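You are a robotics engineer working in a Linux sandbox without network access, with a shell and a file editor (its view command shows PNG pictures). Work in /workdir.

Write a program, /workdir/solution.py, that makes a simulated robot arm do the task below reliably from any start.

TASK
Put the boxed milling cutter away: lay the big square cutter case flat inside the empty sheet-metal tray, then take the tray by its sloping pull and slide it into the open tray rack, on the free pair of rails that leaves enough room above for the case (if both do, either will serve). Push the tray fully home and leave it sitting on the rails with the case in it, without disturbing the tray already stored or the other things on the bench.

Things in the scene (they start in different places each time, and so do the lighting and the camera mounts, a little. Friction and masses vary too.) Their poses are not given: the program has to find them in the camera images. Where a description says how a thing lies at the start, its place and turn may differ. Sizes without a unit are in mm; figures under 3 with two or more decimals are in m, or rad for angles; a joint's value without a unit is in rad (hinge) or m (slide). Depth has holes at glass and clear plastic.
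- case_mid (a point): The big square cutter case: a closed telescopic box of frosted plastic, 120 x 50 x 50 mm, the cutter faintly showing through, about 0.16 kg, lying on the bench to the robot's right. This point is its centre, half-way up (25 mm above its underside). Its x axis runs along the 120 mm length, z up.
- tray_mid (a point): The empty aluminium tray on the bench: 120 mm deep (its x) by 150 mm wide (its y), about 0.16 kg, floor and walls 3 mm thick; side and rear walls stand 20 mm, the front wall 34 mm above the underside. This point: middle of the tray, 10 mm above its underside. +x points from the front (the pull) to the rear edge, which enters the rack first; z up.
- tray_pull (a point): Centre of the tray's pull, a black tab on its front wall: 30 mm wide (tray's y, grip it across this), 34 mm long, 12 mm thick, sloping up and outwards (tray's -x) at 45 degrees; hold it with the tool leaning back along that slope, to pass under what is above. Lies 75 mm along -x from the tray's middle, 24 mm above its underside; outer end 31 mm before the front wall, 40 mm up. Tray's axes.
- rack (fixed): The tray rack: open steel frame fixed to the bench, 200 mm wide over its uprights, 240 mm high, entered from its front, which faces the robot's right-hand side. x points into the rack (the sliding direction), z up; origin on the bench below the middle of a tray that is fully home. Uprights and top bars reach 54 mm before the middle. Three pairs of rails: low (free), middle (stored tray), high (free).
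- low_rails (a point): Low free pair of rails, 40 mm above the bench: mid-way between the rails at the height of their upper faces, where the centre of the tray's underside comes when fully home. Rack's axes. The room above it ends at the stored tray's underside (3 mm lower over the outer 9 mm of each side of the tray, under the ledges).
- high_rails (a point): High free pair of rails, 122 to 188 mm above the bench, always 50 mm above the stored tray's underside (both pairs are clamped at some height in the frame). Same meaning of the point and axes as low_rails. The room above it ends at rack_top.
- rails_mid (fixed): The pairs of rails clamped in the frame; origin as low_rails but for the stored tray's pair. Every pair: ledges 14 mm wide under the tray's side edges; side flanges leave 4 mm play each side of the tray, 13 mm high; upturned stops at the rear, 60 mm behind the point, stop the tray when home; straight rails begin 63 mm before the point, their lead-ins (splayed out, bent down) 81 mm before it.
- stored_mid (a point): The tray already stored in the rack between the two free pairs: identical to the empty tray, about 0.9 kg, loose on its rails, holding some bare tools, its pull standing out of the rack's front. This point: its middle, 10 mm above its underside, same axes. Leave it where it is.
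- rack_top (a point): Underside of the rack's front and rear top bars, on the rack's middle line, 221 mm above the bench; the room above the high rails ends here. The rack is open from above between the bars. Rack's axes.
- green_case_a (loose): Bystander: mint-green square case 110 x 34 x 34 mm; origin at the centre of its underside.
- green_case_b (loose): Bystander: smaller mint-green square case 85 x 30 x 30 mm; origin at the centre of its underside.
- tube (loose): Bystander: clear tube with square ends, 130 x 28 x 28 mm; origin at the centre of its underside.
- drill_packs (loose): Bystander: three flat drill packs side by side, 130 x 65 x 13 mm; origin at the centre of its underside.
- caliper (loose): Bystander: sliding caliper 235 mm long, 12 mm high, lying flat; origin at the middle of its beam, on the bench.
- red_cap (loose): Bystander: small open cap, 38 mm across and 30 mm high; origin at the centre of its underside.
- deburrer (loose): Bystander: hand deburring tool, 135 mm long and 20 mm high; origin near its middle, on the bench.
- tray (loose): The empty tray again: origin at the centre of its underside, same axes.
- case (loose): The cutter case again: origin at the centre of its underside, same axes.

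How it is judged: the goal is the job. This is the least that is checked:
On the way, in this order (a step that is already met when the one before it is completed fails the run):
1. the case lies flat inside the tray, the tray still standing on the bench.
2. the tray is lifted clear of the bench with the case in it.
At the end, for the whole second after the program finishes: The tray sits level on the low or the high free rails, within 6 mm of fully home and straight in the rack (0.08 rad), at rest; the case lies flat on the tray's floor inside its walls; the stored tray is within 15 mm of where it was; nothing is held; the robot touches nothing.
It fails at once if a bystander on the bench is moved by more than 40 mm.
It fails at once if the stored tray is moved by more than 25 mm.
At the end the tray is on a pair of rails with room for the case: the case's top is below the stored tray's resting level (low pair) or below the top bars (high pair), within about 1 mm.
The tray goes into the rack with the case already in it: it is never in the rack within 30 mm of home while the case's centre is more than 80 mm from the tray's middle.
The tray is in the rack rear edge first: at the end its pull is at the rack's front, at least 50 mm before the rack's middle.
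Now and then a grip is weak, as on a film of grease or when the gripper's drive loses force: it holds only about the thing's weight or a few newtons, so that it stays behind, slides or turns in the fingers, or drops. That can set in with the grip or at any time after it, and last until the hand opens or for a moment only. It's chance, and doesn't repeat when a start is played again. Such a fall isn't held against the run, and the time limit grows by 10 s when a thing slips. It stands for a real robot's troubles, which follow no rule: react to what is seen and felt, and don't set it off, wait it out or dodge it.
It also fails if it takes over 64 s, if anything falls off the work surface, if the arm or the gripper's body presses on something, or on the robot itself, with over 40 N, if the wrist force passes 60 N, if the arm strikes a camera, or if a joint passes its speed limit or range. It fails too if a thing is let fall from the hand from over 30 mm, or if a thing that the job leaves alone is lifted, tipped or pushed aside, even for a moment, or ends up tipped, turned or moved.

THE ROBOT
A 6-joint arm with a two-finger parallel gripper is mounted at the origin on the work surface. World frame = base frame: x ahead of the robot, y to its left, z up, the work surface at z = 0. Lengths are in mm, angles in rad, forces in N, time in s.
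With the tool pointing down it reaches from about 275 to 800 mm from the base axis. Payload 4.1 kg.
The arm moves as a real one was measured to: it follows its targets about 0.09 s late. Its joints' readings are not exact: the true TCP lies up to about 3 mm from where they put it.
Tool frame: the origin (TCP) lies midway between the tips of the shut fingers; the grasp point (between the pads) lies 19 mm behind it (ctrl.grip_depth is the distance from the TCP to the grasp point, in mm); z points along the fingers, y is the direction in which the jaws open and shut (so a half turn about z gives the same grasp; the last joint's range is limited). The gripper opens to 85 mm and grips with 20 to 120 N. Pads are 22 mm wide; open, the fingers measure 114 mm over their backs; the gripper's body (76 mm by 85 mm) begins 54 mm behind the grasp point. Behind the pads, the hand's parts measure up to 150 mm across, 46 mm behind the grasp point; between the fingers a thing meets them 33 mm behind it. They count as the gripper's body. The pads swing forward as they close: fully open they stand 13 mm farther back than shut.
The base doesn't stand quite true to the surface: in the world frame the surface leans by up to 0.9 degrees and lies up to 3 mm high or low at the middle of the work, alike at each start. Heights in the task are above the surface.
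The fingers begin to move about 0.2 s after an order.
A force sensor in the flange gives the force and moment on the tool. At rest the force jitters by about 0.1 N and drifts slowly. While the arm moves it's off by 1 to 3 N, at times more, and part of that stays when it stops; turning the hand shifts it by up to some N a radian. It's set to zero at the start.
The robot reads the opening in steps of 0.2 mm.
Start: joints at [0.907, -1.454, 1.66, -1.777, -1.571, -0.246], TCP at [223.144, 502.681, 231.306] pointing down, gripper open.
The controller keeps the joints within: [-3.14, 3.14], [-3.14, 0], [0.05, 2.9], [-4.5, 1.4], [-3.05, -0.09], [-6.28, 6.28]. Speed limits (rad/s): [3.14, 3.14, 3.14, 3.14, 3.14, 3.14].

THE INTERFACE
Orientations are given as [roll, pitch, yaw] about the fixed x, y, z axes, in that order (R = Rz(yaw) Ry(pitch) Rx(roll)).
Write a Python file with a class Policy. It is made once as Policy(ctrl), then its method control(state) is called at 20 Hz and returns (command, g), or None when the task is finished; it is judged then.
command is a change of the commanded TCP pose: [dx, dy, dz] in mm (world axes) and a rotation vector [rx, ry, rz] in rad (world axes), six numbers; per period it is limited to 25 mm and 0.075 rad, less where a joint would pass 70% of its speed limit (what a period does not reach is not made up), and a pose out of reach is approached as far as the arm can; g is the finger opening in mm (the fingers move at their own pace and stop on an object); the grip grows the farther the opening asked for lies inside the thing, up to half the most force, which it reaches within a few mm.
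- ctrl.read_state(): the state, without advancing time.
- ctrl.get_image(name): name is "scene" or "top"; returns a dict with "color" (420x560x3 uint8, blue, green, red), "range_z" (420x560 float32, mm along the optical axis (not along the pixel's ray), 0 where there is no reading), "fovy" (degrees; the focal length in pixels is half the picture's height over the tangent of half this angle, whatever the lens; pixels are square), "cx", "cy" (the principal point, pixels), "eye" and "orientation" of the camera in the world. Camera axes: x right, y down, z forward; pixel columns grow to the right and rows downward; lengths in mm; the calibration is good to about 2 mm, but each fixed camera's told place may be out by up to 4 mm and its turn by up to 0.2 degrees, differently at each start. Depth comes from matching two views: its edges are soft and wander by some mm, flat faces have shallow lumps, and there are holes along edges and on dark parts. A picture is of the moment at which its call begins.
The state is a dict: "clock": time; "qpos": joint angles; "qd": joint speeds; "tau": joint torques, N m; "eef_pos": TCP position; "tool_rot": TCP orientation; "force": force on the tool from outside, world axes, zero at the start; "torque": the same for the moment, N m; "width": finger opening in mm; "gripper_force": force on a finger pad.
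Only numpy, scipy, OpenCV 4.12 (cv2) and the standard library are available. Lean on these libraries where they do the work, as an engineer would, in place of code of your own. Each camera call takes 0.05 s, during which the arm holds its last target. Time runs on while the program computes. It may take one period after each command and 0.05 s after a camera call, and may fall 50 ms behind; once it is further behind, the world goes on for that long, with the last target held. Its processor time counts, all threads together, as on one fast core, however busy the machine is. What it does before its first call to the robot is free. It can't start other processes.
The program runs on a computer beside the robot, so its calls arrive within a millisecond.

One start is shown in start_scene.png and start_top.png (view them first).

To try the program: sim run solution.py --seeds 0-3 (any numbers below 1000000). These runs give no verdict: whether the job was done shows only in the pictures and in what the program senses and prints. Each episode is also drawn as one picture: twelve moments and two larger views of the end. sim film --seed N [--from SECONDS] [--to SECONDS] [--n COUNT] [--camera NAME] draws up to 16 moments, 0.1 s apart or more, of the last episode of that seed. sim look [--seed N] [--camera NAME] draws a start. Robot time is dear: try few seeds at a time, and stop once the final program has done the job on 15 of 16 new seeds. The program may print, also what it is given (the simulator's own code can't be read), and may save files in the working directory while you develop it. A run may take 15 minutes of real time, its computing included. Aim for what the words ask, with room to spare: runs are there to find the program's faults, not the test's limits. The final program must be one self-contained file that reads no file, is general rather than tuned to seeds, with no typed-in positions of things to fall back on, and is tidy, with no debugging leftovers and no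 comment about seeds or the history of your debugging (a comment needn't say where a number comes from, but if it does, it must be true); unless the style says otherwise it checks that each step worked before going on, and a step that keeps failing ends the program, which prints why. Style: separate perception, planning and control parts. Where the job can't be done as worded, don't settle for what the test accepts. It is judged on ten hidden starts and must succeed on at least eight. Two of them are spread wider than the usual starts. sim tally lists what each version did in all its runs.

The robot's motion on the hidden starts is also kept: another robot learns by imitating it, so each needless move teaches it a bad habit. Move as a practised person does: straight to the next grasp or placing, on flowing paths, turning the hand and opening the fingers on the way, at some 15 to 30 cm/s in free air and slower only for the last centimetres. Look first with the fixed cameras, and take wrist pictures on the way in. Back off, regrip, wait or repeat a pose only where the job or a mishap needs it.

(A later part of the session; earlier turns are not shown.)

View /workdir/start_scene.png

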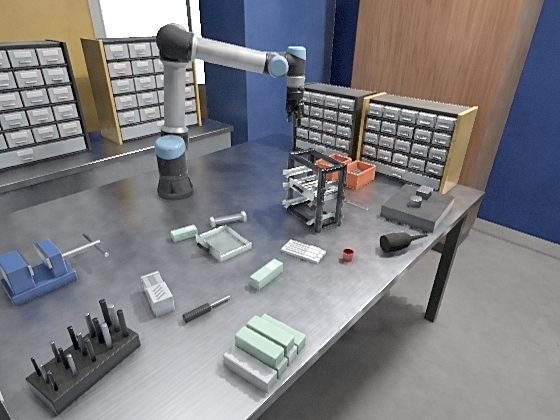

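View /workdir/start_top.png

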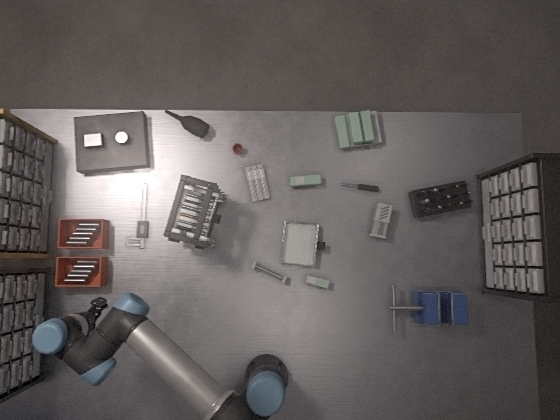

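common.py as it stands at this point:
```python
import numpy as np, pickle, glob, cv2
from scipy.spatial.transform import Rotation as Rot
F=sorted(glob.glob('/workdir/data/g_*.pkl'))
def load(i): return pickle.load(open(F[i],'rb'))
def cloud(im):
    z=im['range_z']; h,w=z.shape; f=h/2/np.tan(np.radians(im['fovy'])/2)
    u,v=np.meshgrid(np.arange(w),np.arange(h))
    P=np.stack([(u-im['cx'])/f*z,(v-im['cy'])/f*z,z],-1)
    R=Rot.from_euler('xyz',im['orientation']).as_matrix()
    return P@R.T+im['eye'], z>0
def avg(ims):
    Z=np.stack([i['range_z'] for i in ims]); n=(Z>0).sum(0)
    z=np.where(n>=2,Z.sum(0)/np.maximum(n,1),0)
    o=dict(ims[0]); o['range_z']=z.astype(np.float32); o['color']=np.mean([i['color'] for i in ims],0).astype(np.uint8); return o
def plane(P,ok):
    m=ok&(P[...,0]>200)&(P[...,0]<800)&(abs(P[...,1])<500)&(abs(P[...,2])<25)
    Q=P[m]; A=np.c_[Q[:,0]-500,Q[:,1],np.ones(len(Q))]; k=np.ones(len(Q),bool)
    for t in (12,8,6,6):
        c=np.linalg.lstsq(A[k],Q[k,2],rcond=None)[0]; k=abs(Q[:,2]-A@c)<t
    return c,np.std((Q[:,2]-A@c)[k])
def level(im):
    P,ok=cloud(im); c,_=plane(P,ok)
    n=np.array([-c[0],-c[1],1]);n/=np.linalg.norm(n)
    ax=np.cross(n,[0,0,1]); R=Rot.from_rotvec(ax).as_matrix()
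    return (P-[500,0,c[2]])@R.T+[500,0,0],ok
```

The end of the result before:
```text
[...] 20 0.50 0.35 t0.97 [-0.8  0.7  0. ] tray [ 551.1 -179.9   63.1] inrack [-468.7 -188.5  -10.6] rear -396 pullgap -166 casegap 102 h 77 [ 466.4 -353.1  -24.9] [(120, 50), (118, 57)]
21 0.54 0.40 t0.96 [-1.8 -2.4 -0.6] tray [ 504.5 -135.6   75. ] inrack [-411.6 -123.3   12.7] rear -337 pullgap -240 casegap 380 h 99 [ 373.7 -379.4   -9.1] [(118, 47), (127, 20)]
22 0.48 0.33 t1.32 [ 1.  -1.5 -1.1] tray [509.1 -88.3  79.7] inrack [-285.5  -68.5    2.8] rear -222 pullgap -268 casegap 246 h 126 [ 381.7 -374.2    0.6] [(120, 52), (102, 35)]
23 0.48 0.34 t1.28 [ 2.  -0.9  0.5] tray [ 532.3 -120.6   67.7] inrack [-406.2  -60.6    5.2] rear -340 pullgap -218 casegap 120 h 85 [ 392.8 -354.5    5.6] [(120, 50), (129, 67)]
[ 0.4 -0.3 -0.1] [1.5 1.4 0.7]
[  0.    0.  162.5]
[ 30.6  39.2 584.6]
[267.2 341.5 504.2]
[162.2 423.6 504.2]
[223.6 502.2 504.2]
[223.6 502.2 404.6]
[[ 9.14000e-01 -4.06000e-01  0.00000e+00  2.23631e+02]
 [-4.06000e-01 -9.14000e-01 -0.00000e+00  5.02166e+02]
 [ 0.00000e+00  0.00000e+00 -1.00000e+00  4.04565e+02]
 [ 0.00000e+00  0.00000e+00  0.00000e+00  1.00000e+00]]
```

```bash
cd /workdir; cat > solution.py <<'E'
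"""Lay the cutter case in the empty tray and slide the tray into the rack.

Lengths are in mm, angles in rad, forces in N. Poses are 4x4 matrices in the bench frame, the
robot's base frame levelled to the bench as the cameras see it. Solids are lists of boxes, each
a (pose, half sizes) pair.
"""
import itertools

import cv2
import numpy as np
from numpy.linalg import inv, norm
from scipy.spatial.transform import Rotation

cv2.setNumThreads(1)


class Mishap(Exception):
    """A step did not work; the job goes on from a fresh look."""


class GiveUp(Exception):
    """The job cannot be finished."""


# ----------------------------------------------------------------------------------- geometry

def pose(x=0.0, y=0.0, z=0.0, yaw=0.0, pitch=0.0, roll=0.0):
    T = np.eye(4)
    T[:3, :3] = Rotation.from_euler("xyz", [roll, pitch, yaw]).as_matrix()
    T[:3, 3] = x, y, z
    return T


def apply(T, points):
    return np.asarray(points) @ T[:3, :3].T + T[:3, 3]


def yaw_of(T):
    return np.arctan2(T[1, 0], T[0, 0])


def pitch_of(T):
    return -np.arcsin(np.clip(T[2, 0], -1, 1))


def tilt_of(T):
    return np.arccos(np.clip(T[2, 2], -1, 1))


def turn(A, B):
    """Rotation vector that takes A's orientation to B's, in the axes both are given in."""
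    return Rotation.from_matrix(B[:3, :3] @ A[:3, :3].T).as_rotvec()


def at_height(T, z):
    return pose(z=z - T[2, 3]) @ T


def box(x, y, z):
    limits = np.array([x, y, z], float)
    return pose(*limits.mean(1)), np.abs(limits[:, 1] - limits[:, 0]) / 2


def placed(T, solid):
    return [(T @ B, half) for B, half in solid]


def distance(solid, points):
    """Signed distance of each point from the solid."""
    gaps = np.array([np.abs(apply(inv(B), points)) - half for B, half in solid])
    return (norm(np.maximum(gaps, 0), axis=2) + np.minimum(gaps.max(2), 0)).min(0)


CORNERS = np.array(list(itertools.product((-1, 1), repeat=3)))


def corners(solid):
    return np.vstack([apply(B, CORNERS * half) for B, half in solid])


# ------------------------------------------------------------------------------------- shapes

FLOOR = 3.0             # thickness of the tray's floor
LOW_RAILS = 40.0        # above the bench
HIGH_RAILS = 50.0       # above the stored tray's underside
RACK_TOP = 221.0        # underside of the top bars
LOAD_HEIGHT = 53.0      # tray with the case in it
LEAD_INS = -81.0        # rack x at which the rails' lead-ins begin
RACK_NOSE = -91.0       # rack x of the end of the stored tray's pull

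CASE = [box((-60, 60), (-24, 24), (0, 50))]
PULL = [(pose(-75, 0, 24, pitch=np.pi / 4), np.array([17.0, 15.0, 6.0]))]
TRAY = PULL + [box((-60, 60), (-75, 75), (0, FLOOR)), box((-60, -57), (-75, 75), (0, 34)),
               box((57, 60), (-75, 75), (0, 20)), box((-60, 60), (72, 75), (0, 20)),
               box((-60, 60), (-75, -72), (0, 20))]
FRAME = [part for s in (-1, 1) for part in (
    box((s * 36, s * 54), (-100, 100), (221, 237)), box((-54, 54), (s * 82, s * 100), (221, 237)),
    box((s * 36, s * 54), (-100, 100), (0, 14)), box((-54, 54), (s * 82, s * 100), (0, 14)),
    box((36, 54), (s * 82, s * 100), (0, 240)), box((-54, -36), (s * 82, s * 100), (0, 240)))]
RAILS = [part for s in (-1, 1) for part in (
    box((-63, 63), (s * 65, s * 82), (-3, 0)), box((-63, 63), (s * 79, s * 82), (0, 13)),
    (pose(-72, s * 74, -4.5, pitch=-0.33), np.array([9.0, 9.0, 1.5])),
    (pose(-72, s * 83, 5, yaw=-s * 0.3), np.array([9.0, 1.5, 8.0])))]
RACK_BASE = FRAME + placed(pose(z=LOW_RAILS), RAILS)
RACK_CLAMPED = RAILS + TRAY + placed(pose(z=HIGH_RAILS), RAILS)


def rack_solid(stored):
    """The rack with the stored tray's underside at the given height."""
    return RACK_BASE + placed(pose(z=stored), RACK_CLAMPED)


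def hand_solid(opening):
    """The gripper, roughly, in the tool frame."""
    gap = opening / 2
    return [box((-38, 38), (-43, 43), (-175, -73)), box((-19, 19), (-69, 69), (-110, -55)),
            box((-11, 11), (gap, gap + 15), (-55, 0)), box((-11, 11), (-gap - 15, -gap), (-55, 0))]


# --------------------------------------------------------------------------------- perception

SLIDE = (0, 1, 5)           # freedoms of a fit, of x, y, z, roll, pitch, yaw in the thing's axes
FREE = (0, 1, 2, 3, 4, 5)
COARSE = (2, 2, 1, 0, 0, 0)  # extra blur in each round of a fit, pixels
FINE = (1, 0, 0)


class View:
    """The mean of some depth pictures of one camera, and the camera's pose."""

    def __init__(self, shots, correction):
        stack = np.stack([shot["range_z"] for shot in shots])
        count = (stack > 0).sum(0)
        self.valid = count > len(shots) // 2
        self.depth = (stack.sum(0) / np.maximum(count, 1)).astype(np.float32)
        shot = shots[0]
        self.focal = stack.shape[1] / 2 / np.tan(np.radians(shot["fovy"]) / 2)
        self.centre = np.array([shot["cx"], shot["cy"]])
        self.pose = correction @ pose(*shot["eye"], *shot["orientation"][::-1])

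    def rays(self, columns, rows):
        x, y = np.meshgrid((columns - self.centre[0]) / self.focal, (rows - self.centre[1]) / self.focal)
        return np.stack([x, y, np.ones_like(x)], -1).astype(np.float32)

    def points(self, step=1):
        """Picture of 3D points, NaN where there is no reading."""
        height, width = self.depth.shape
        rays = self.rays(np.arange(0, width, step), np.arange(0, height, step))
        depth = np.where(self.valid, self.depth, np.nan)[::step, ::step, None]
        return apply(self.pose.astype(np.float32), rays * depth)

    def project(self, points):
        local = apply(inv(self.pose), points)
        return local[..., :2] / local[..., 2:] * self.focal + self.centre


class Window:
    """The part of a view around a solid, where a drawn depth picture is compared with the seen."""

    BLUR = 0.9      # softness of depth edges, pixels
    WANDER = 0.5    # their error in place, pixels
    NOISE = 2.5     # error of depth on flat faces
    MARGIN = 7

    def __init__(self, view, solid, surroundings):
        self.view = view
        outline = view.project(corners(solid))
        size = np.array(view.depth.shape[::-1])
        self.low = np.clip(outline.min(0).astype(int) - self.MARGIN, 0, size - 4)
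        high = np.clip(outline.max(0).astype(int) + self.MARGIN + 1, self.low + 4, size)
        part = np.s_[self.low[1]:high[1], self.low[0]:high[0]]
        self.depth, self.valid = view.depth[part], view.valid[part]
        self.rays = view.rays(*[np.arange(a, b) for a, b in zip(self.low, high)])
        self.fine_rays = view.rays(*[np.arange(a, b, 0.5) - 0.25 for a, b in zip(self.low, high)])
        bench = -view.pose[2, 3] / np.minimum(self.fine_rays @ view.pose[2, :3], -0.05)
        self.backdrop = self.draw(surroundings, bench.astype(np.float32))

    def draw(self, solid, backdrop):
        """Ray-cast the solid into the backdrop, at twice the camera's resolution."""
        depth = backdrop.copy()
        if not solid:
            return depth
        poses, halves = map(np.array, zip(*solid))
        outlines = self.view.project((CORNERS * halves[:, None]) @ poses[:, :3, :3].transpose(0, 2, 1)
                                     + poses[:, None, :3, 3])
        bounds = np.maximum(2 * np.c_[outlines.min(1) - self.low, outlines.max(1) - self.low + 1], 0)
        poses = (inv(self.view.pose) @ poses).astype(np.float32)
        for B, half, (u0, v0, u1, v1) in zip(poses, halves.astype(np.float32), bounds.astype(int)):
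            part = depth[v0:v1, u0:u1]
            if part.size:
                slope = 1 / (B[:3, :3].T @ self.fine_rays[v0:v1, u0:u1].reshape(-1, 3).T + 1e-12)
                middle, spread = (B[:3, 3] @ B[:3, :3])[:, None] * slope, half[:, None] * np.abs(slope)
                enter, leave = (middle - spread).max(0), (middle + spread).min(0)
                np.minimum(part, np.where(enter < leave, enter, np.inf).reshape(part.shape), out=part)
        return depth

    def soften(self, fine, extra):
        picture = cv2.resize(fine, None, fx=0.5, fy=0.5, interpolation=cv2.INTER_AREA)
        return cv2.GaussianBlur(picture, (0, 0), np.hypot(self.BLUR, extra))

    def compare(self, solid, T, extra):
        """Seen less drawn depth, in units of its expected error, and its Jacobian for moves of T."""
        def gradient(picture):
            return np.stack(np.gradient(picture)[::-1], -1)[used]

        fine = self.draw(placed(T, solid), self.backdrop)
        cover = self.soften((fine < self.backdrop).astype(np.float32), extra)
        drawn, seen = self.soften(fine, extra), self.depth
        if extra:
            seen = cv2.GaussianBlur(np.where(self.valid, seen, self.soften(fine, 0)), (0, 0), extra)
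        used = self.valid & (cover > 0.03)
        slope = gradient(drawn)
        error = np.hypot(self.NOISE, self.WANDER * norm(slope, axis=1))
        slope -= (1 - cover[used, None]) * gradient(self.soften(self.backdrop, extra))
        rays, near = self.rays[used], cv2.erode(drawn, np.ones((3, 3)))[used, None]
        slope *= self.view.focal / near
        camera = inv(T) @ self.view.pose
        by_shift = np.c_[-slope, cover[used] + (slope * rays[:, :2]).sum(1)] @ camera[:3, :3].T
        by_turn = np.cross(apply(camera, rays * near), by_shift)
        return (seen - drawn)[used] / error, np.c_[by_shift, by_turn] / error[:, None]


def fit(views, solid, T, freedoms, surroundings=(), rounds=COARSE):
    """Refine a solid's pose by robust Gauss-Newton steps; also gives the share of pixels that agree."""
    windows = [Window(view, placed(T, solid), list(surroundings)) for view in views]
    freedoms = list(freedoms)
    damping = np.diag(np.array([0.05, 0.05, 0.05, 150, 150, 150])[freedoms])
    for extra in rounds:
        residual, jacobian = map(np.concatenate, zip(*[w.compare(solid, T, extra) for w in windows]))
        jacobian = jacobian[:, freedoms]
        weighted = jacobian.T / (1 + (residual / (2.5 + extra)) ** 2) ** 2
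        step = np.zeros(6)
        step[freedoms] = np.linalg.solve(weighted @ jacobian + damping, weighted @ residual)
        T = T @ pose(*step[:3], *step[:2:-1])
    return T, np.sum(np.abs(residual) < 2.5) / max(len(residual), 1)


def within_reach(points):
    return (points[..., 0] > 150) & (np.hypot(points[..., 0], points[..., 1]) < 950)


def bench_plane(view):
    """Coefficients of the bench, z = a x + b y + c."""
    points = view.points(4)
    points = points[within_reach(points) & (np.abs(points[..., 2]) < 25)]
    terms = np.c_[points[:, :2], np.ones(len(points))]
    on_bench = np.ones(len(points), bool)
    for tolerance in (10, 6, 5, 5):
        plane = np.linalg.lstsq(terms[on_bench], points[on_bench, 2], rcond=None)[0]
        on_bench = np.abs(points[:, 2] - terms @ plane) < tolerance
    return plane


def plane_pose(plane):
    return pose(z=plane[2], pitch=-np.arctan(plane[0]), roll=np.arctan(plane[1]))


def patches(points, heights, size, slack, bridge=1):
    """Patches between two heights with an outline of about this size, best first: (pose, points)."""
    mask = within_reach(points) & (points[..., 2] > heights[0]) & (points[..., 2] < heights[1])
    _, labels, stats, _ = cv2.connectedComponentsWithStats(
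        cv2.dilate(mask.astype(np.uint8), np.ones((bridge, bridge))))
    found = []
    for label in np.flatnonzero(stats[1:, cv2.CC_STAT_AREA] > 150) + 1:
        patch = points[mask & (labels == label)]
        (x, y), (a, b), angle = cv2.minAreaRect(patch[:, :2].astype(np.float32))
        if a < b:
            a, b, angle = b, a, angle + 90
        misfit = abs(a - size[0]) + abs(b - size[1])
        if misfit < slack:
            found.append((misfit, pose(x, y, 0, np.radians(angle)), patch))
    return [entry[1:] for entry in sorted(found, key=lambda entry: entry[0])]


def match_tray(clouds, yaws, cell=5.0):
    """Rough pose of a tray on the bench: its walls and pull, matched to a plan of the low points."""
    edges = np.arange(150, 900, cell), np.arange(-600, 550, cell)
    plan = 0
    for points in clouds:
        low = points[(points[..., 2] > 8) & (points[..., 2] < 42)]
        plan = plan + np.float32(np.histogram2d(low[:, 0], low[:, 1], edges)[0] > 0)
    plan = cv2.GaussianBlur(plan, (0, 0), 0.6)
    grid = np.stack(np.mgrid[-23:24, -23:24, 0:1], -1)[:, :, 0] * cell
    matches = []
    for yaw in yaws:
        x, y, _ = apply(pose(yaw=-yaw), grid).transpose(2, 0, 1)
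        off_wall = np.maximum(abs(x) - 58.5, abs(y) - 73.5)
        solid = (abs(off_wall) < 4) | ((abs(x + 76) < 14) & (abs(y) < 14))
        empty = (abs(off_wall) > 8) & (abs(off_wall + 4) < 19) & ((x > -55) | (abs(y) > 22))
        template = np.float32(solid / solid.sum() - empty / empty.sum())
        _, score, _, (j, i) = cv2.minMaxLoc(cv2.filter2D(plan, -1, template, borderType=cv2.BORDER_CONSTANT))
        matches.append((score, edges[0][i] + cell / 2, edges[1][j] + cell / 2, 0, yaw))
    return pose(*max(matches)[1:])


class Perception:
    """Finds the things with the two fixed cameras and keeps their latest poses."""

    CAMERAS = ("top", "scene")

    def __init__(self, ctrl):
        self.ctrl = ctrl
        self.corrections = [np.eye(4), np.eye(4)]
        self.bench = self.rack = self.stored = self.rack_solid = None
        self.tray = self.case = self.clutter = None

    def look(self, frames=1):
        return [View([self.ctrl.get_image(name) for _ in range(frames)], correction)
                for name, correction in zip(self.CAMERAS, self.corrections)]

    def correct(self, views, changes):
        for index, change in enumerate(changes):
            views[index].pose = change @ views[index].pose
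            self.corrections[index] = change @ self.corrections[index]

    def survey(self):
        """The first look: bench and rack, which also bring the cameras into agreement, then the rest."""
        views = self.look(3)
        planes = [bench_plane(view) for view in views]
        self.bench = plane_pose(np.mean(planes, 0))
        self.correct(views, [inv(plane_pose(plane)) for plane in planes])
        self.find_rack(views)
        self.find_loose(views)

    def find_rack(self, views):
        points = views[0].points()
        tops = patches(points, (226, 250), (195, 106), 40, bridge=3)
        if not tops:
            raise GiveUp("the rack is not to be seen")
        top = tops[0][0]
        rack = pose(*top[:3, 3], yaw=(yaw_of(top) + np.pi / 2) % np.pi)
        x, y, z = apply(inv(rack), points.reshape(-1, 3)).T
        stored = np.percentile(z[(abs(x - 10) < 22) & (abs(y) < 50) & (z < 180)], 10) - FLOOR
        seen = [fit([view], rack_solid(stored), rack, SLIDE)[0] for view in views]
        middle = np.mean([T[:3, 3] for T in seen], 0)
        self.correct(views, [pose(*middle - T[:3, 3]) for T in seen])
        self.rack = pose(*middle, yaw=np.mean([yaw_of(T) for T in seen]))
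        tools = box((-57, 57), (-72, 72), (stored, stored + 9))
        self.stored = fit(views, RACK_CLAMPED, self.rack @ pose(z=stored), [2],
                          placed(self.rack, RACK_BASE + [tools]), (0, 0, 0))[0][2, 3]
        self.rack_solid = placed(self.rack, rack_solid(self.stored))

    def find_loose(self, views):
        """Search the bench for the case and the tray."""
        clouds = [view.points() for view in views]
        tray = match_tray(clouds, yaw_of(self.rack) + np.radians(np.arange(-80, 81, 8)))
        cases = []
        for guess, patch in patches(clouds[0], (43, 110), (117, 49), 35)[:3]:
            top = patch.mean(0)
            normal = np.linalg.svd(patch - top, full_matrices=False)[2][2] @ guess[:3, :3]
            guess = at_height(guess, top[2]) @ pose(pitch=np.arctan(normal[0] / normal[2]),
                                                    roll=-np.arctan(normal[1] / normal[2])) @ pose(z=-50)
            cases.append(fit(views, CASE, guess, FREE, placed(tray, TRAY) + self.rack_solid))
            if cases[-1][1] > 0.93:
                break
        self.case, agreement = max(cases, key=lambda entry: entry[1], default=(None, 0))
        if agreement < 0.7:
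            raise GiveUp("the case is not to be seen")
        self.tray, agreement = fit(views, TRAY, tray, SLIDE, placed(self.case, CASE) + self.rack_solid)
        if agreement < 0.8:
            raise GiveUp("the tray is not to be seen standing on the bench")
        points = np.vstack([cloud[(cloud[..., 2] > 12) & (cloud[..., 2] < 100) & within_reach(cloud)]
                            for cloud in clouds])
        points = points[norm(points - self.tray[:3, 3], axis=1) < 220]
        self.clutter = points[distance(placed(self.tray, TRAY) + placed(self.case, CASE), points) > 9]

    def check_standing(self, case, hand):
        """Look again at the tray on the bench and at the case, expected at the given pose."""
        views = self.look()
        around = hand + self.rack_solid
        self.case, case_agrees = fit(views, CASE, case, FREE, around + placed(self.tray, TRAY), (2, 1, 0))
        self.tray, tray_agrees = fit(views, TRAY, self.tray, SLIDE, around + placed(self.case, CASE), FINE)
        return case_agrees, tray_agrees

    def check_carried(self, tray, hand):
        """Look at the loaded tray off the bench, expected at the given pose."""
        views = self.look()
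        around = hand + self.rack_solid
        case = inv(self.tray) @ self.case
        case = pose(case[0, 3], case[1, 3], FLOOR, yaw_of(case))
        tray, _ = fit(views, TRAY + placed(case, CASE), tray, FREE, around, (2, 2, 1))
        self.case, case_agrees = fit(views, CASE, tray @ case, SLIDE, around + placed(tray, TRAY), (2, 1, 0))
        case = inv(tray) @ self.case
        self.tray, tray_agrees = fit(views, TRAY + placed(case, CASE), tray, FREE, around, (0, 0, 0))
        self.case = self.tray @ case
        return case_agrees, tray_agrees

    def case_in_tray(self):
        case = inv(self.tray) @ self.case
        inside = np.all(np.abs(corners(placed(case, CASE))[:, :2]) < (61, 76))
        return inside and tilt_of(case) < 0.09 and abs(case[2, 3] - FLOOR) < 6


# ----------------------------------------------------------------------------------- planning

PERIOD = 0.05
FREE_SPEED = 290.0
CARRY_SPEED = 220.0
CASE_OPENING = 72.0
RELEASE_OPENING = 60.0
PULL_OPENING = 52.0
CARRY_HEIGHT = 55.0     # of the underside of what is carried, clear of all that lies on the bench


class Via:
    """A pose on a route, the speed towards it, and how far before it the next leg may be blended in."""

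    def __init__(self, T, speed=FREE_SPEED, blend=0.0):
        self.pose, self.speed, self.blend = T, speed, blend


def trajectory(start, route, acceleration=800.0, lever=210.0):
    """One pose a period along the route, from rest to rest. A turn of 1 rad counts as `lever` mm."""
    knots = np.array([np.r_[T[:3, 3], lever * turn(start, T)] for T in [start] + [v.pose for v in route]])
    legs = np.diff(knots, axis=0)
    lengths = np.maximum(norm(legs, axis=1), 1e-6)
    points, limits = [knots[:1]], [[0.0]]
    cut_before = 0.0
    for i, via in enumerate(route):
        cut = min(via.blend, lengths[i] - cut_before, 0.6 * lengths[i + 1]) if i + 1 < len(route) else 0.0
        entry = knots[i + 1] - legs[i] / lengths[i] * cut
        points.append(np.linspace(points[-1][-1], entry, int(lengths[i]) + 4)[1:])
        limits.append(np.full(len(points[-1]), via.speed))
        if cut:
            t = np.linspace(0, 1, int(2 * cut) + 4)[1:, None]
            leave = knots[i + 1] + legs[i + 1] / lengths[i + 1] * cut
            points.append((1 - t) ** 2 * entry + 2 * t * (1 - t) * knots[i + 1] + t ** 2 * leave)
            limits.append(np.full(len(t), max(via.speed, route[i + 1].speed)))
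        cut_before = cut
    points, limits = np.vstack(points), np.concatenate(limits)
    distinct = np.r_[True, norm(np.diff(points, axis=0), axis=1) > 1e-4]
    points, limits = points[distinct], limits[distinct]
    if len(points) < 3:
        return [route[-1].pose]
    steps = norm(np.diff(points, axis=0), axis=1)
    bend = norm(np.diff(np.diff(points, axis=0) / steps[:, None], axis=0), axis=1) / np.maximum(steps[1:], 0.3)
    squared = np.r_[0, np.minimum(limits[1:-1] ** 2, 1.5 * acceleration / np.maximum(bend, 1e-9)), 0]
    gain = 2 * acceleration * np.r_[0, np.cumsum(steps)]
    squared = np.minimum.accumulate(squared - gain) + gain
    squared = np.minimum.accumulate((squared + gain)[::-1])[::-1] - gain
    speeds = np.sqrt(np.maximum(squared, 0))
    times = np.r_[0, np.cumsum(2 * steps / (speeds[1:] + speeds[:-1]))]
    ticks = np.linspace(0, times[-1], int(np.ceil(times[-1] / PERIOD)) + 1)[1:]
    samples = np.stack([np.interp(ticks, times, column) for column in points.T], 1)
    poses = np.tile(np.eye(4), (len(samples), 1, 1))
    poses[:, :3, :3] = Rotation.from_rotvec(samples[:, 3:] / lever).as_matrix() @ start[:3, :3]
    poses[:, :3, 3] = samples[:, :3]
    return list(poses)


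def between(A, B, share):
    T = np.eye(4)
    T[:3, :3] = Rotation.from_rotvec(share * turn(A, B)).as_matrix() @ A[:3, :3]
    T[:3, 3] = A[:3, 3] + share * (B[:3, 3] - A[:3, 3])
    return T


def nearer_half_turn(T, current):
    """Of the two equal ways to hold the jaws, the one that needs less turning."""
    return min((T, T @ pose(yaw=np.pi)), key=lambda option: norm(turn(current, option)))


def over_rack(start, goal, rack, height=280.0):
    """Vias that take the empty hand over the rack where the straight line comes near it."""
    shares = np.linspace(0, 1, 41)
    line = start[:3, 3] + shares[:, None] * (goal[:3, 3] - start[:3, 3])
    near = shares[distance(placed(rack, [box((RACK_NOSE, 65), (-105, 105), (0, 400))]), line) < 100]
    if not len(near):
        return []
    return [Via(at_height(between(start, goal, share), height), blend=45 if share < 0.1 else 90)
            for share in sorted({near[0], near[-1]})]


def plan_loading(seen, hand):
    """Tool poses to pick the case and to lay it in the tray, and the case's pose there.

    Where the tray stands close to the rack the case goes farther forward, so that the hand's links
    clear the rack, and is held higher, so that the fingers clear the tray's front wall.
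    """
    tray = inv(seen.rack) @ seen.tray
    links = apply(tray, [[69, 19, 0], [69, -19, 0]])[:, 0].max()
    forward = np.clip(links - RACK_NOSE + 12, 6, 25)
    tips = 20 if forward < 10 else 33
    pick = nearer_half_turn(seen.case @ pose(z=tips, roll=np.pi), hand)
    case = seen.tray @ pose(x=-forward, z=FLOOR + 1, yaw=np.pi / 2)
    return pick, nearer_half_turn(case @ pose(z=tips, roll=np.pi), pick), case


def route_to_case(hand, pick, rack):
    above = pick @ pose(z=-75)
    return over_rack(hand, above, rack) + [Via(above, blend=45), Via(pick @ pose(z=-20)), Via(pick, 110)]


def route_to_tray(pick, place):
    height = max(place[2, 3] + CARRY_HEIGHT + 10, pick[2, 3] + 45)
    return [Via(at_height(pick, height), CARRY_SPEED, 28), Via(at_height(place, height), FREE_SPEED, 24),
            Via(pose(z=22) @ place, 120), Via(place, 45)]


def choose_rails(stored):
    """Height of the free rails with more room above, and how far above them the tray travels in."""
    options = [(stored - 3 - LOW_RAILS, LOW_RAILS), (RACK_TOP - stored - HIGH_RAILS, stored + HIGH_RAILS)]
    room, height = max(options)
    if room < LOAD_HEIGHT:
        raise GiveUp("neither pair of rails has room for the case")
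    return height, min(4.0, (room - LOAD_HEIGHT) / 2)


def plan_pull_grip(seen, rails, hand):
    """Tool pose on the pull, in the tray's frame.

    The tool leans along the pull, or stands a little steeper if that clears something lying behind
    the pull and still passes under the stored tray's.
    """
    clutter = apply(inv(seen.tray), seen.clutter)
    stored_pull = corners(placed(pose(z=seen.stored - rails - 4), PULL))
    obstacles = np.vstack([clutter[clutter[:, 0] < -65], stored_pull])
    options = []
    for lean in np.radians([45, 40, 35, 30]):
        grip = pose(-63.5 - 11 * np.cos(lean), 0, 20.5, pitch=-lean, roll=np.pi)
        gap = distance(placed(grip, hand_solid(PULL_OPENING)), obstacles).min()
        options.append((min(gap, 5.0), lean, grip))
    grip = max(options, key=lambda option: option[:2])[2]
    return inv(seen.tray) @ nearer_half_turn(seen.tray @ grip, hand)


def route_to_pull(hand, grip):
    route = [Via(grip @ pose(z=-85), blend=40), Via(grip @ pose(z=-25)), Via(grip, 80)]
    if hand[2, 3] < 75:
        route.insert(0, Via(at_height(hand, 88), blend=30))
    return route


def route_to_rack(tray, rack, entry, grip):
    """Lift the tray, drawing it away first if it stands under the rack's nose, and bring it to `entry`."""
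    rear = corners(placed(inv(rack) @ tray, TRAY))[:, 0].max()

    def drawn_back(limit, height):
        return pose(*-rack[:3, 0] * max(rear - limit, 0)) @ at_height(tray, height) @ grip

    route = [Via(drawn_back(RACK_NOSE - 11, CARRY_HEIGHT), 150, 20), Via(entry @ grip, CARRY_SPEED)]
    if rear > LEAD_INS - 8:
        route.insert(0, Via(drawn_back(LEAD_INS - 8, 8), 80, 5))
    return route


# ------------------------------------------------------------------------------------ control

class Arm:
    """Motion primitives. Each is a generator that sets `target` and `opening` and yields once a period."""

    def __init__(self, state, bench):
        self.bench = bench
        self.update(state)
        self.target = self.commanded = self.pose
        self.opening = state["width"]

    def update(self, state):
        self.pose = inv(self.bench) @ pose(*state["eef_pos"], *state["tool_rot"][::-1])
        self.force = np.asarray(state["force"]) @ self.bench[:3, :3]
        self.torque = np.asarray(state["torque"]) @ self.bench[:3, :3]
        self.width = state["width"]

    def command(self):
        """The step from the last commanded pose towards the target, within a period's limits."""
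        shift, rotation = self.target[:3, 3] - self.commanded[:3, 3], turn(self.commanded, self.target)
        share = 1 / max(1, norm(shift) / 24, norm(rotation) / 0.073)
        self.commanded = between(self.commanded, self.target, share)
        to_world = self.bench[:3, :3]
        return share * np.r_[to_world @ shift, to_world @ rotation], self.opening

    def solid(self):
        return placed(self.pose, hand_solid(self.width))

    def wait(self, periods):
        for _ in range(periods):
            yield

    def follow(self, route, stop=lambda: False):
        """Follow the route; if `stop` comes true, halt where the arm is and return False."""
        for T in trajectory(self.target, route):
            self.target = T
            yield
            if stop():
                self.target = self.pose
                return False
        return True

    def settle_fingers(self):
        """Wait until the fingers have moved and stand still."""
        start = self.width
        for period in range(30):
            before = self.width
            yield
            if abs(self.width - before) < 0.3 and (abs(self.width - start) > 1 or period > 8):
                return


class Policy:
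    def __init__(self, ctrl):
        self.ctrl = ctrl
        self.seen = Perception(ctrl)
        self.arm = None
        self.steps = self.job()

    def control(self, state):
        if self.arm:
            self.arm.update(state)
        try:
            next(self.steps)
        except StopIteration:
            return None
        except GiveUp as reason:
            print("Stopped:", reason)
            return None
        return self.arm.command()

    def note(self, *a):
        pass

    def job(self):
        self.seen.survey()
        self.arm = Arm(self.ctrl.read_state(), self.seen.bench)
        yield from self.load_case()
        yield from self.stow_tray()

    def load_case(self):
        arm, seen = self.arm, self.seen
        pick, place, case = plan_loading(seen, arm.target)
        arm.opening = CASE_OPENING
        self.note('to case', seen.stored, seen.rack, seen.tray, seen.case)
        yield from arm.follow(route_to_case(arm.target, pick, seen.rack))
        arm.opening = 38
        self.note('close')
        yield from arm.settle_fingers()
        self.note('carry', arm.width)
        yield from arm.follow(route_to_tray(pick, place))
        arm.opening = RELEASE_OPENING
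        yield from arm.wait(2)
        self.note('release', case)
        self.note('standing', seen.check_standing(case, arm.solid()), seen.tray, seen.case, seen.case_in_tray())
        while arm.width < RELEASE_OPENING - 4:
            yield

    def stow_tray(self):
        arm, seen = self.arm, self.seen
        rails, lift = choose_rails(seen.stored)
        grip = plan_pull_grip(seen, rails, arm.target)
        self.note('to pull', rails, lift, grip)
        def narrow():
            if arm.pose[2, 3] > 60:
                arm.opening = PULL_OPENING
        yield from arm.follow(route_to_pull(arm.target, seen.tray @ grip), narrow)
        arm.opening = 18
        yield from arm.wait(2)
        self.note('standing', seen.check_standing(seen.case, arm.solid()), seen.tray, seen.case, seen.case_in_tray())
        yield from arm.settle_fingers()
        self.note('lift', arm.width)
        home = seen.rack @ pose(z=rails)
        entry = home @ pose(x=RACK_NOSE - 70, z=lift)
        yield from arm.follow(route_to_rack(seen.tray, seen.rack, entry, grip))
        yield from arm.wait(2)
        self.note('carried', seen.check_carried(arm.pose @ inv(grip), arm.solid()), inv(entry) @ seen.tray, inv(seen.tray) @ seen.case)
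        yield
        off = inv(arm.pose @ inv(grip)) @ seen.tray
        grip = inv(pose(*off[:3, 3], pitch=pitch_of(off))) @ grip
        zero = arm.force.copy()
        route = [Via(home @ pose(x=-145, z=lift) @ grip, 100, 6), Via(home @ pose(x=-110, z=lift) @ grip, 70), Via(home @ pose(x=-50, z=lift) @ grip, 120, 10),
                 Via(home @ pose(x=-8, z=1) @ grip, 100, 2), Via(home @ pose(x=8, z=1) @ grip, 15)]
        ok = yield from arm.follow(route, lambda: norm(arm.force - zero) > 8)
        self.note('pushed', ok, inv(home) @ arm.pose @ inv(grip))
        yield from arm.wait(4)
        zero = arm.force.copy()
        ok = yield from arm.follow([Via(pose(z=-5) @ arm.target, 8)], lambda: norm(arm.force - zero) > 6)
        self.note('lowered', ok, inv(home) @ arm.pose @ inv(grip))
        arm.opening = 46
        yield from arm.settle_fingers()
        yield from arm.follow([Via(arm.target @ pose(z=-60), 200)])
        yield from arm.wait(2)
        self.note('final', seen.check_carried(home, arm.solid()), inv(home) @ seen.tray, inv(seen.tray) @ seen.case)
E
cat > devtail.py <<'E'


import pickle, time
_Base = Policy
def _f(a):
    if isinstance(a, np.ndarray) and a.shape == (4, 4):
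        e = Rotation.from_matrix(a[:3, :3]).as_euler('xyz', degrees=True)
        return '[%.1f %.1f %.1f | r%.1f p%.1f y%.1f]' % (*a[:3, 3], *e)
    if isinstance(a, (float, np.floating)): return '%.2f' % a
    if isinstance(a, tuple): return '(' + ' '.join(map(_f, a)) + ')'
    return str(a)
class _Ctrl:
    def __init__(s, c, L): s.c, s.L = c, L
    def read_state(s): return s.c.read_state()
    def get_image(s, n):
        im = s.c.get_image(n); s.L['img'].append((s.L['st'][-1]['clock'] if s.L['st'] else 0, n, im)); return im
class Policy(_Base):
    def __init__(s, ctrl):
        s.L = dict(st=[], img=[], notes=[]); s.t = 0
        super().__init__(_Ctrl(ctrl, s.L))
    def note(s, *a):
        s.L['notes'].append((s.t, a)); print('%.2f' % s.t, *map(_f, a))
    def control(s, st):
        s.t = st['clock']
        r = super().control(st)
        s.L['st'].append(dict(st, pose=s.arm.pose if s.arm else None, cmd=s.arm.commanded if s.arm else None, g=r and r[1]))
        if r is None: pickle.dump(s.L, open('data/r_%d.pkl' % time.time_ns(), 'wb'))
        return r
E
cat solution.py devtail.py > dev.py
cat > t3.py <<'E'
from common import load,F
import time
from dev import *
from dev import _f
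class C:
    def __init__(s,d): s.d=d; s.k=0
    def get_image(s,n): s.k+=1; return s.d[n][s.k%3]
for i in range(len(F)):
    d=load(i); p=Perception(C(d)); t=time.process_time(); p.survey(); t=time.process_time()-t
    a=Arm(d['state'],p.bench); pick,place,case=plan_loading(p,a.pose); r,l=choose_rails(p.stored)
    g=plan_pull_grip(p,r,place)
    print(i,'%.2f %.1f'%(t,p.stored),_f(p.tray),_f(p.case),_f((inv(p.tray)@case)[0,3]),_f(r),_f(g),len(trajectory(a.pose,route_to_case(a.pose,pick,p.rack))))
E
OMP_NUM_THREADS=1 python3 t3.py
```

```text
0 0.99 126.4 [578.0 17.7 0.0 | r0.0 p0.0 y68.6] [542.6 -240.1 -0.7 | r0.7 p-0.7 y-0.3] -6.00 40.00 [-72.5 0.0 20.5 | r180.0 p-35.0 y0.0] 75
1 1.09 111.6 [588.7 -174.2 0.0 | r0.0 p0.0 y59.4] [521.7 -398.7 -1.3 | r-1.0 p1.9 y163.3] -6.00 40.00 [-71.3 0.0 20.5 | r-180.0 p45.0 y-180.0] 85
2 0.87 125.0 [634.4 -89.6 0.0 | r0.0 p0.0 y60.5] [435.7 -400.1 -0.6 | r-1.1 p1.9 y166.0] -6.00 40.00 [-72.5 0.0 20.5 | r-180.0 p35.0 y-180.0] 82
3 1.31 98.5 [527.0 -159.8 0.0 | r0.0 p0.0 y51.8] [429.2 -331.2 0.0 | r-0.3 p0.9 y157.5] -6.00 148.54 [-73.0 -0.0 20.5 | r-180.0 p30.0 y-180.0] 80
4 0.93 83.9 [529.1 -53.1 0.0 | r0.0 p0.0 y79.8] [525.5 -270.2 -1.4 | r0.7 p1.0 y160.7] -6.00 133.92 [-72.5 -0.0 20.5 | r180.0 p-35.0 y0.0] 76
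5 1.01 103.2 [590.9 -68.1 0.0 | r0.0 p0.0 y101.5] [402.8 -398.3 -0.4 | r-0.6 p1.6 y163.8] -6.00 153.18 [-73.0 0.0 20.5 | r180.0 p-30.0 y0.0] 83
6 1.04 78.0 [463.8 9.6 0.0 | r0.0 p0.0 y81.4] [522.6 -397.2 -1.4 | r-1.3 p-1.9 y12.3] -6.00 128.04 [-72.5 0.0 20.5 | r180.0 p-35.0 y0.0] 83
7 1.04 129.4 [501.8 -60.8 0.0 | r0.0 p0.0 y77.8] [479.5 -315.3 -0.7 | r-1.0 p-1.2 y9.9] -6.00 40.00 [-72.5 0.0 20.5 | r-180.0 p35.0 y-180.0] 76
8 0.98 72.2 [459.0 -116.6 0.0 | r0.0 p0.0 y51.9] [581.8 -286.9 0.2 | r-1.8 p-1.7 y26.0] -6.00 122.17 [-72.5 0.0 20.5 | r180.0 p-35.0 y0.0] 76
9 0.94 100.8 [487.8 -137.0 0.0 | r0.0 p0.0 y62.0] [376.9 -298.9 -0.1 | r-1.4 p-1.2 y0.4] -6.00 150.83 [-73.0 0.0 20.5 | r180.0 p-30.0 y0.0] 76
10 0.91 117.3 [438.9 8.3 0.0 | r0.0 p0.0 y104.0] [448.8 -256.7 -1.2 | r-3.0 p-2.3 y22.4] -6.00 40.00 [-71.9 -0.0 20.5 | r-180.0 p40.0 y-180.0] 71
11 0.88 76.5 [433.6 -28.6 0.0 | r0.0 p0.0 y84.5] [473.6 -429.7 -1.3 | r1.4 p1.5 y166.5] -6.00 126.46 [-73.0 0.0 20.5 | r-180.0 p30.0 y-180.0] 86
12 0.96 115.9 [582.9 -138.0 0.0 | r0.0 p0.0 y66.0] [482.3 -330.2 -0.6 | r1.9 p1.3 y162.4] -6.00 40.00 [-71.3 0.0 20.5 | r180.0 p-45.0 y0.0] 81
13 0.99 112.1 [484.7 18.1 0.0 | r0.0 p0.0 y62.6] [541.7 -432.4 -1.2 | r-0.8 p2.5 y177.4] -25.00 40.00 [-71.9 0.0 20.5 | r-180.0 p40.0 y-180.0] 87
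14 0.98 123.2 [643.8 -152.7 0.0 | r0.0 p0.0 y76.7] [397.3 -210.6 -1.1 | r-0.1 p2.8 y174.2] -6.00 40.00 [-72.5 -0.0 20.5 | r180.0 p-35.0 y0.0] 69
15 0.98 119.1 [443.3 -6.0 0.0 | r0.0 p0.0 y71.1] [562.5 -224.4 -0.9 | r-1.5 p-2.9 y32.1] -6.00 40.00 [-71.3 0.0 20.5 | r180.0 p-45.0 y0.0] 74
16 1.01 116.0 [534.6 -21.1 0.0 | r0.0 p0.0 y63.6] [406.5 -285.2 -0.3 | r-0.0 p-0.8 y4.6] -6.00 40.00 [-71.3 0.0 20.5 | r180.0 p-45.0 y0.0] 73
17 0.90 100.0 [456.3 -78.2 0.0 | r0.0 p0.0 y53.2] [508.9 -435.2 -0.5 | r0.8 p1.1 y152.1] -6.00 150.00 [-72.5 0.0 20.5 | r180.0 p-35.0 y0.0] 88
18 1.57 133.7 [459.7 -47.3 0.0 | r0.0 p0.0 y76.0] [486.0 -366.9 -1.0 | r-0.4 p-1.4 y7.4] -6.00 40.00 [-73.0 0.0 20.5 | r-180.0 p30.0 y-180.0] 80
19 1.07 123.7 [586.6 -115.1 0.0 | r0.0 p0.0 y56.4] [566.4 -376.8 -1.1 | r-0.6 p-1.6 y19.7] -6.00 40.00 [-71.3 -0.0 20.5 | r-180.0 p45.0 y-180.0] 83
20 1.06 78.2 [553.4 -180.2 0.0 | r0.0 p0.0 y63.1] [466.1 -354.5 -1.0 | r-0.6 p0.3 y155.1] -6.00 128.24 [-72.5 0.0 20.5 | r180.0 p-35.0 y0.0] 82
21 1.09 99.8 [503.9 -138.0 0.0 | r0.0 p0.0 y75.3] [371.8 -383.8 -0.2 | r0.1 p1.6 y169.6] -6.00 149.84 [-73.0 0.0 20.5 | r180.0 p-30.0 y0.0] 80
22 0.90 127.6 [506.9 -85.1 0.0 | r0.0 p0.0 y80.0] [380.9 -375.3 -0.6 | r0.1 p-2.4 y2.3] -6.00 40.00 [-72.5 0.0 20.5 | r180.0 p-35.0 y0.0] 80
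23 0.94 85.8 [530.9 -118.1 0.0 | r0.0 p0.0 y67.5] [394.4 -351.6 -0.6 | r-0.3 p-3.0 y3.3] -6.00 135.79 [-73.0 0.0 20.5 | r180.0 p-30.0 y0.0] 77
```

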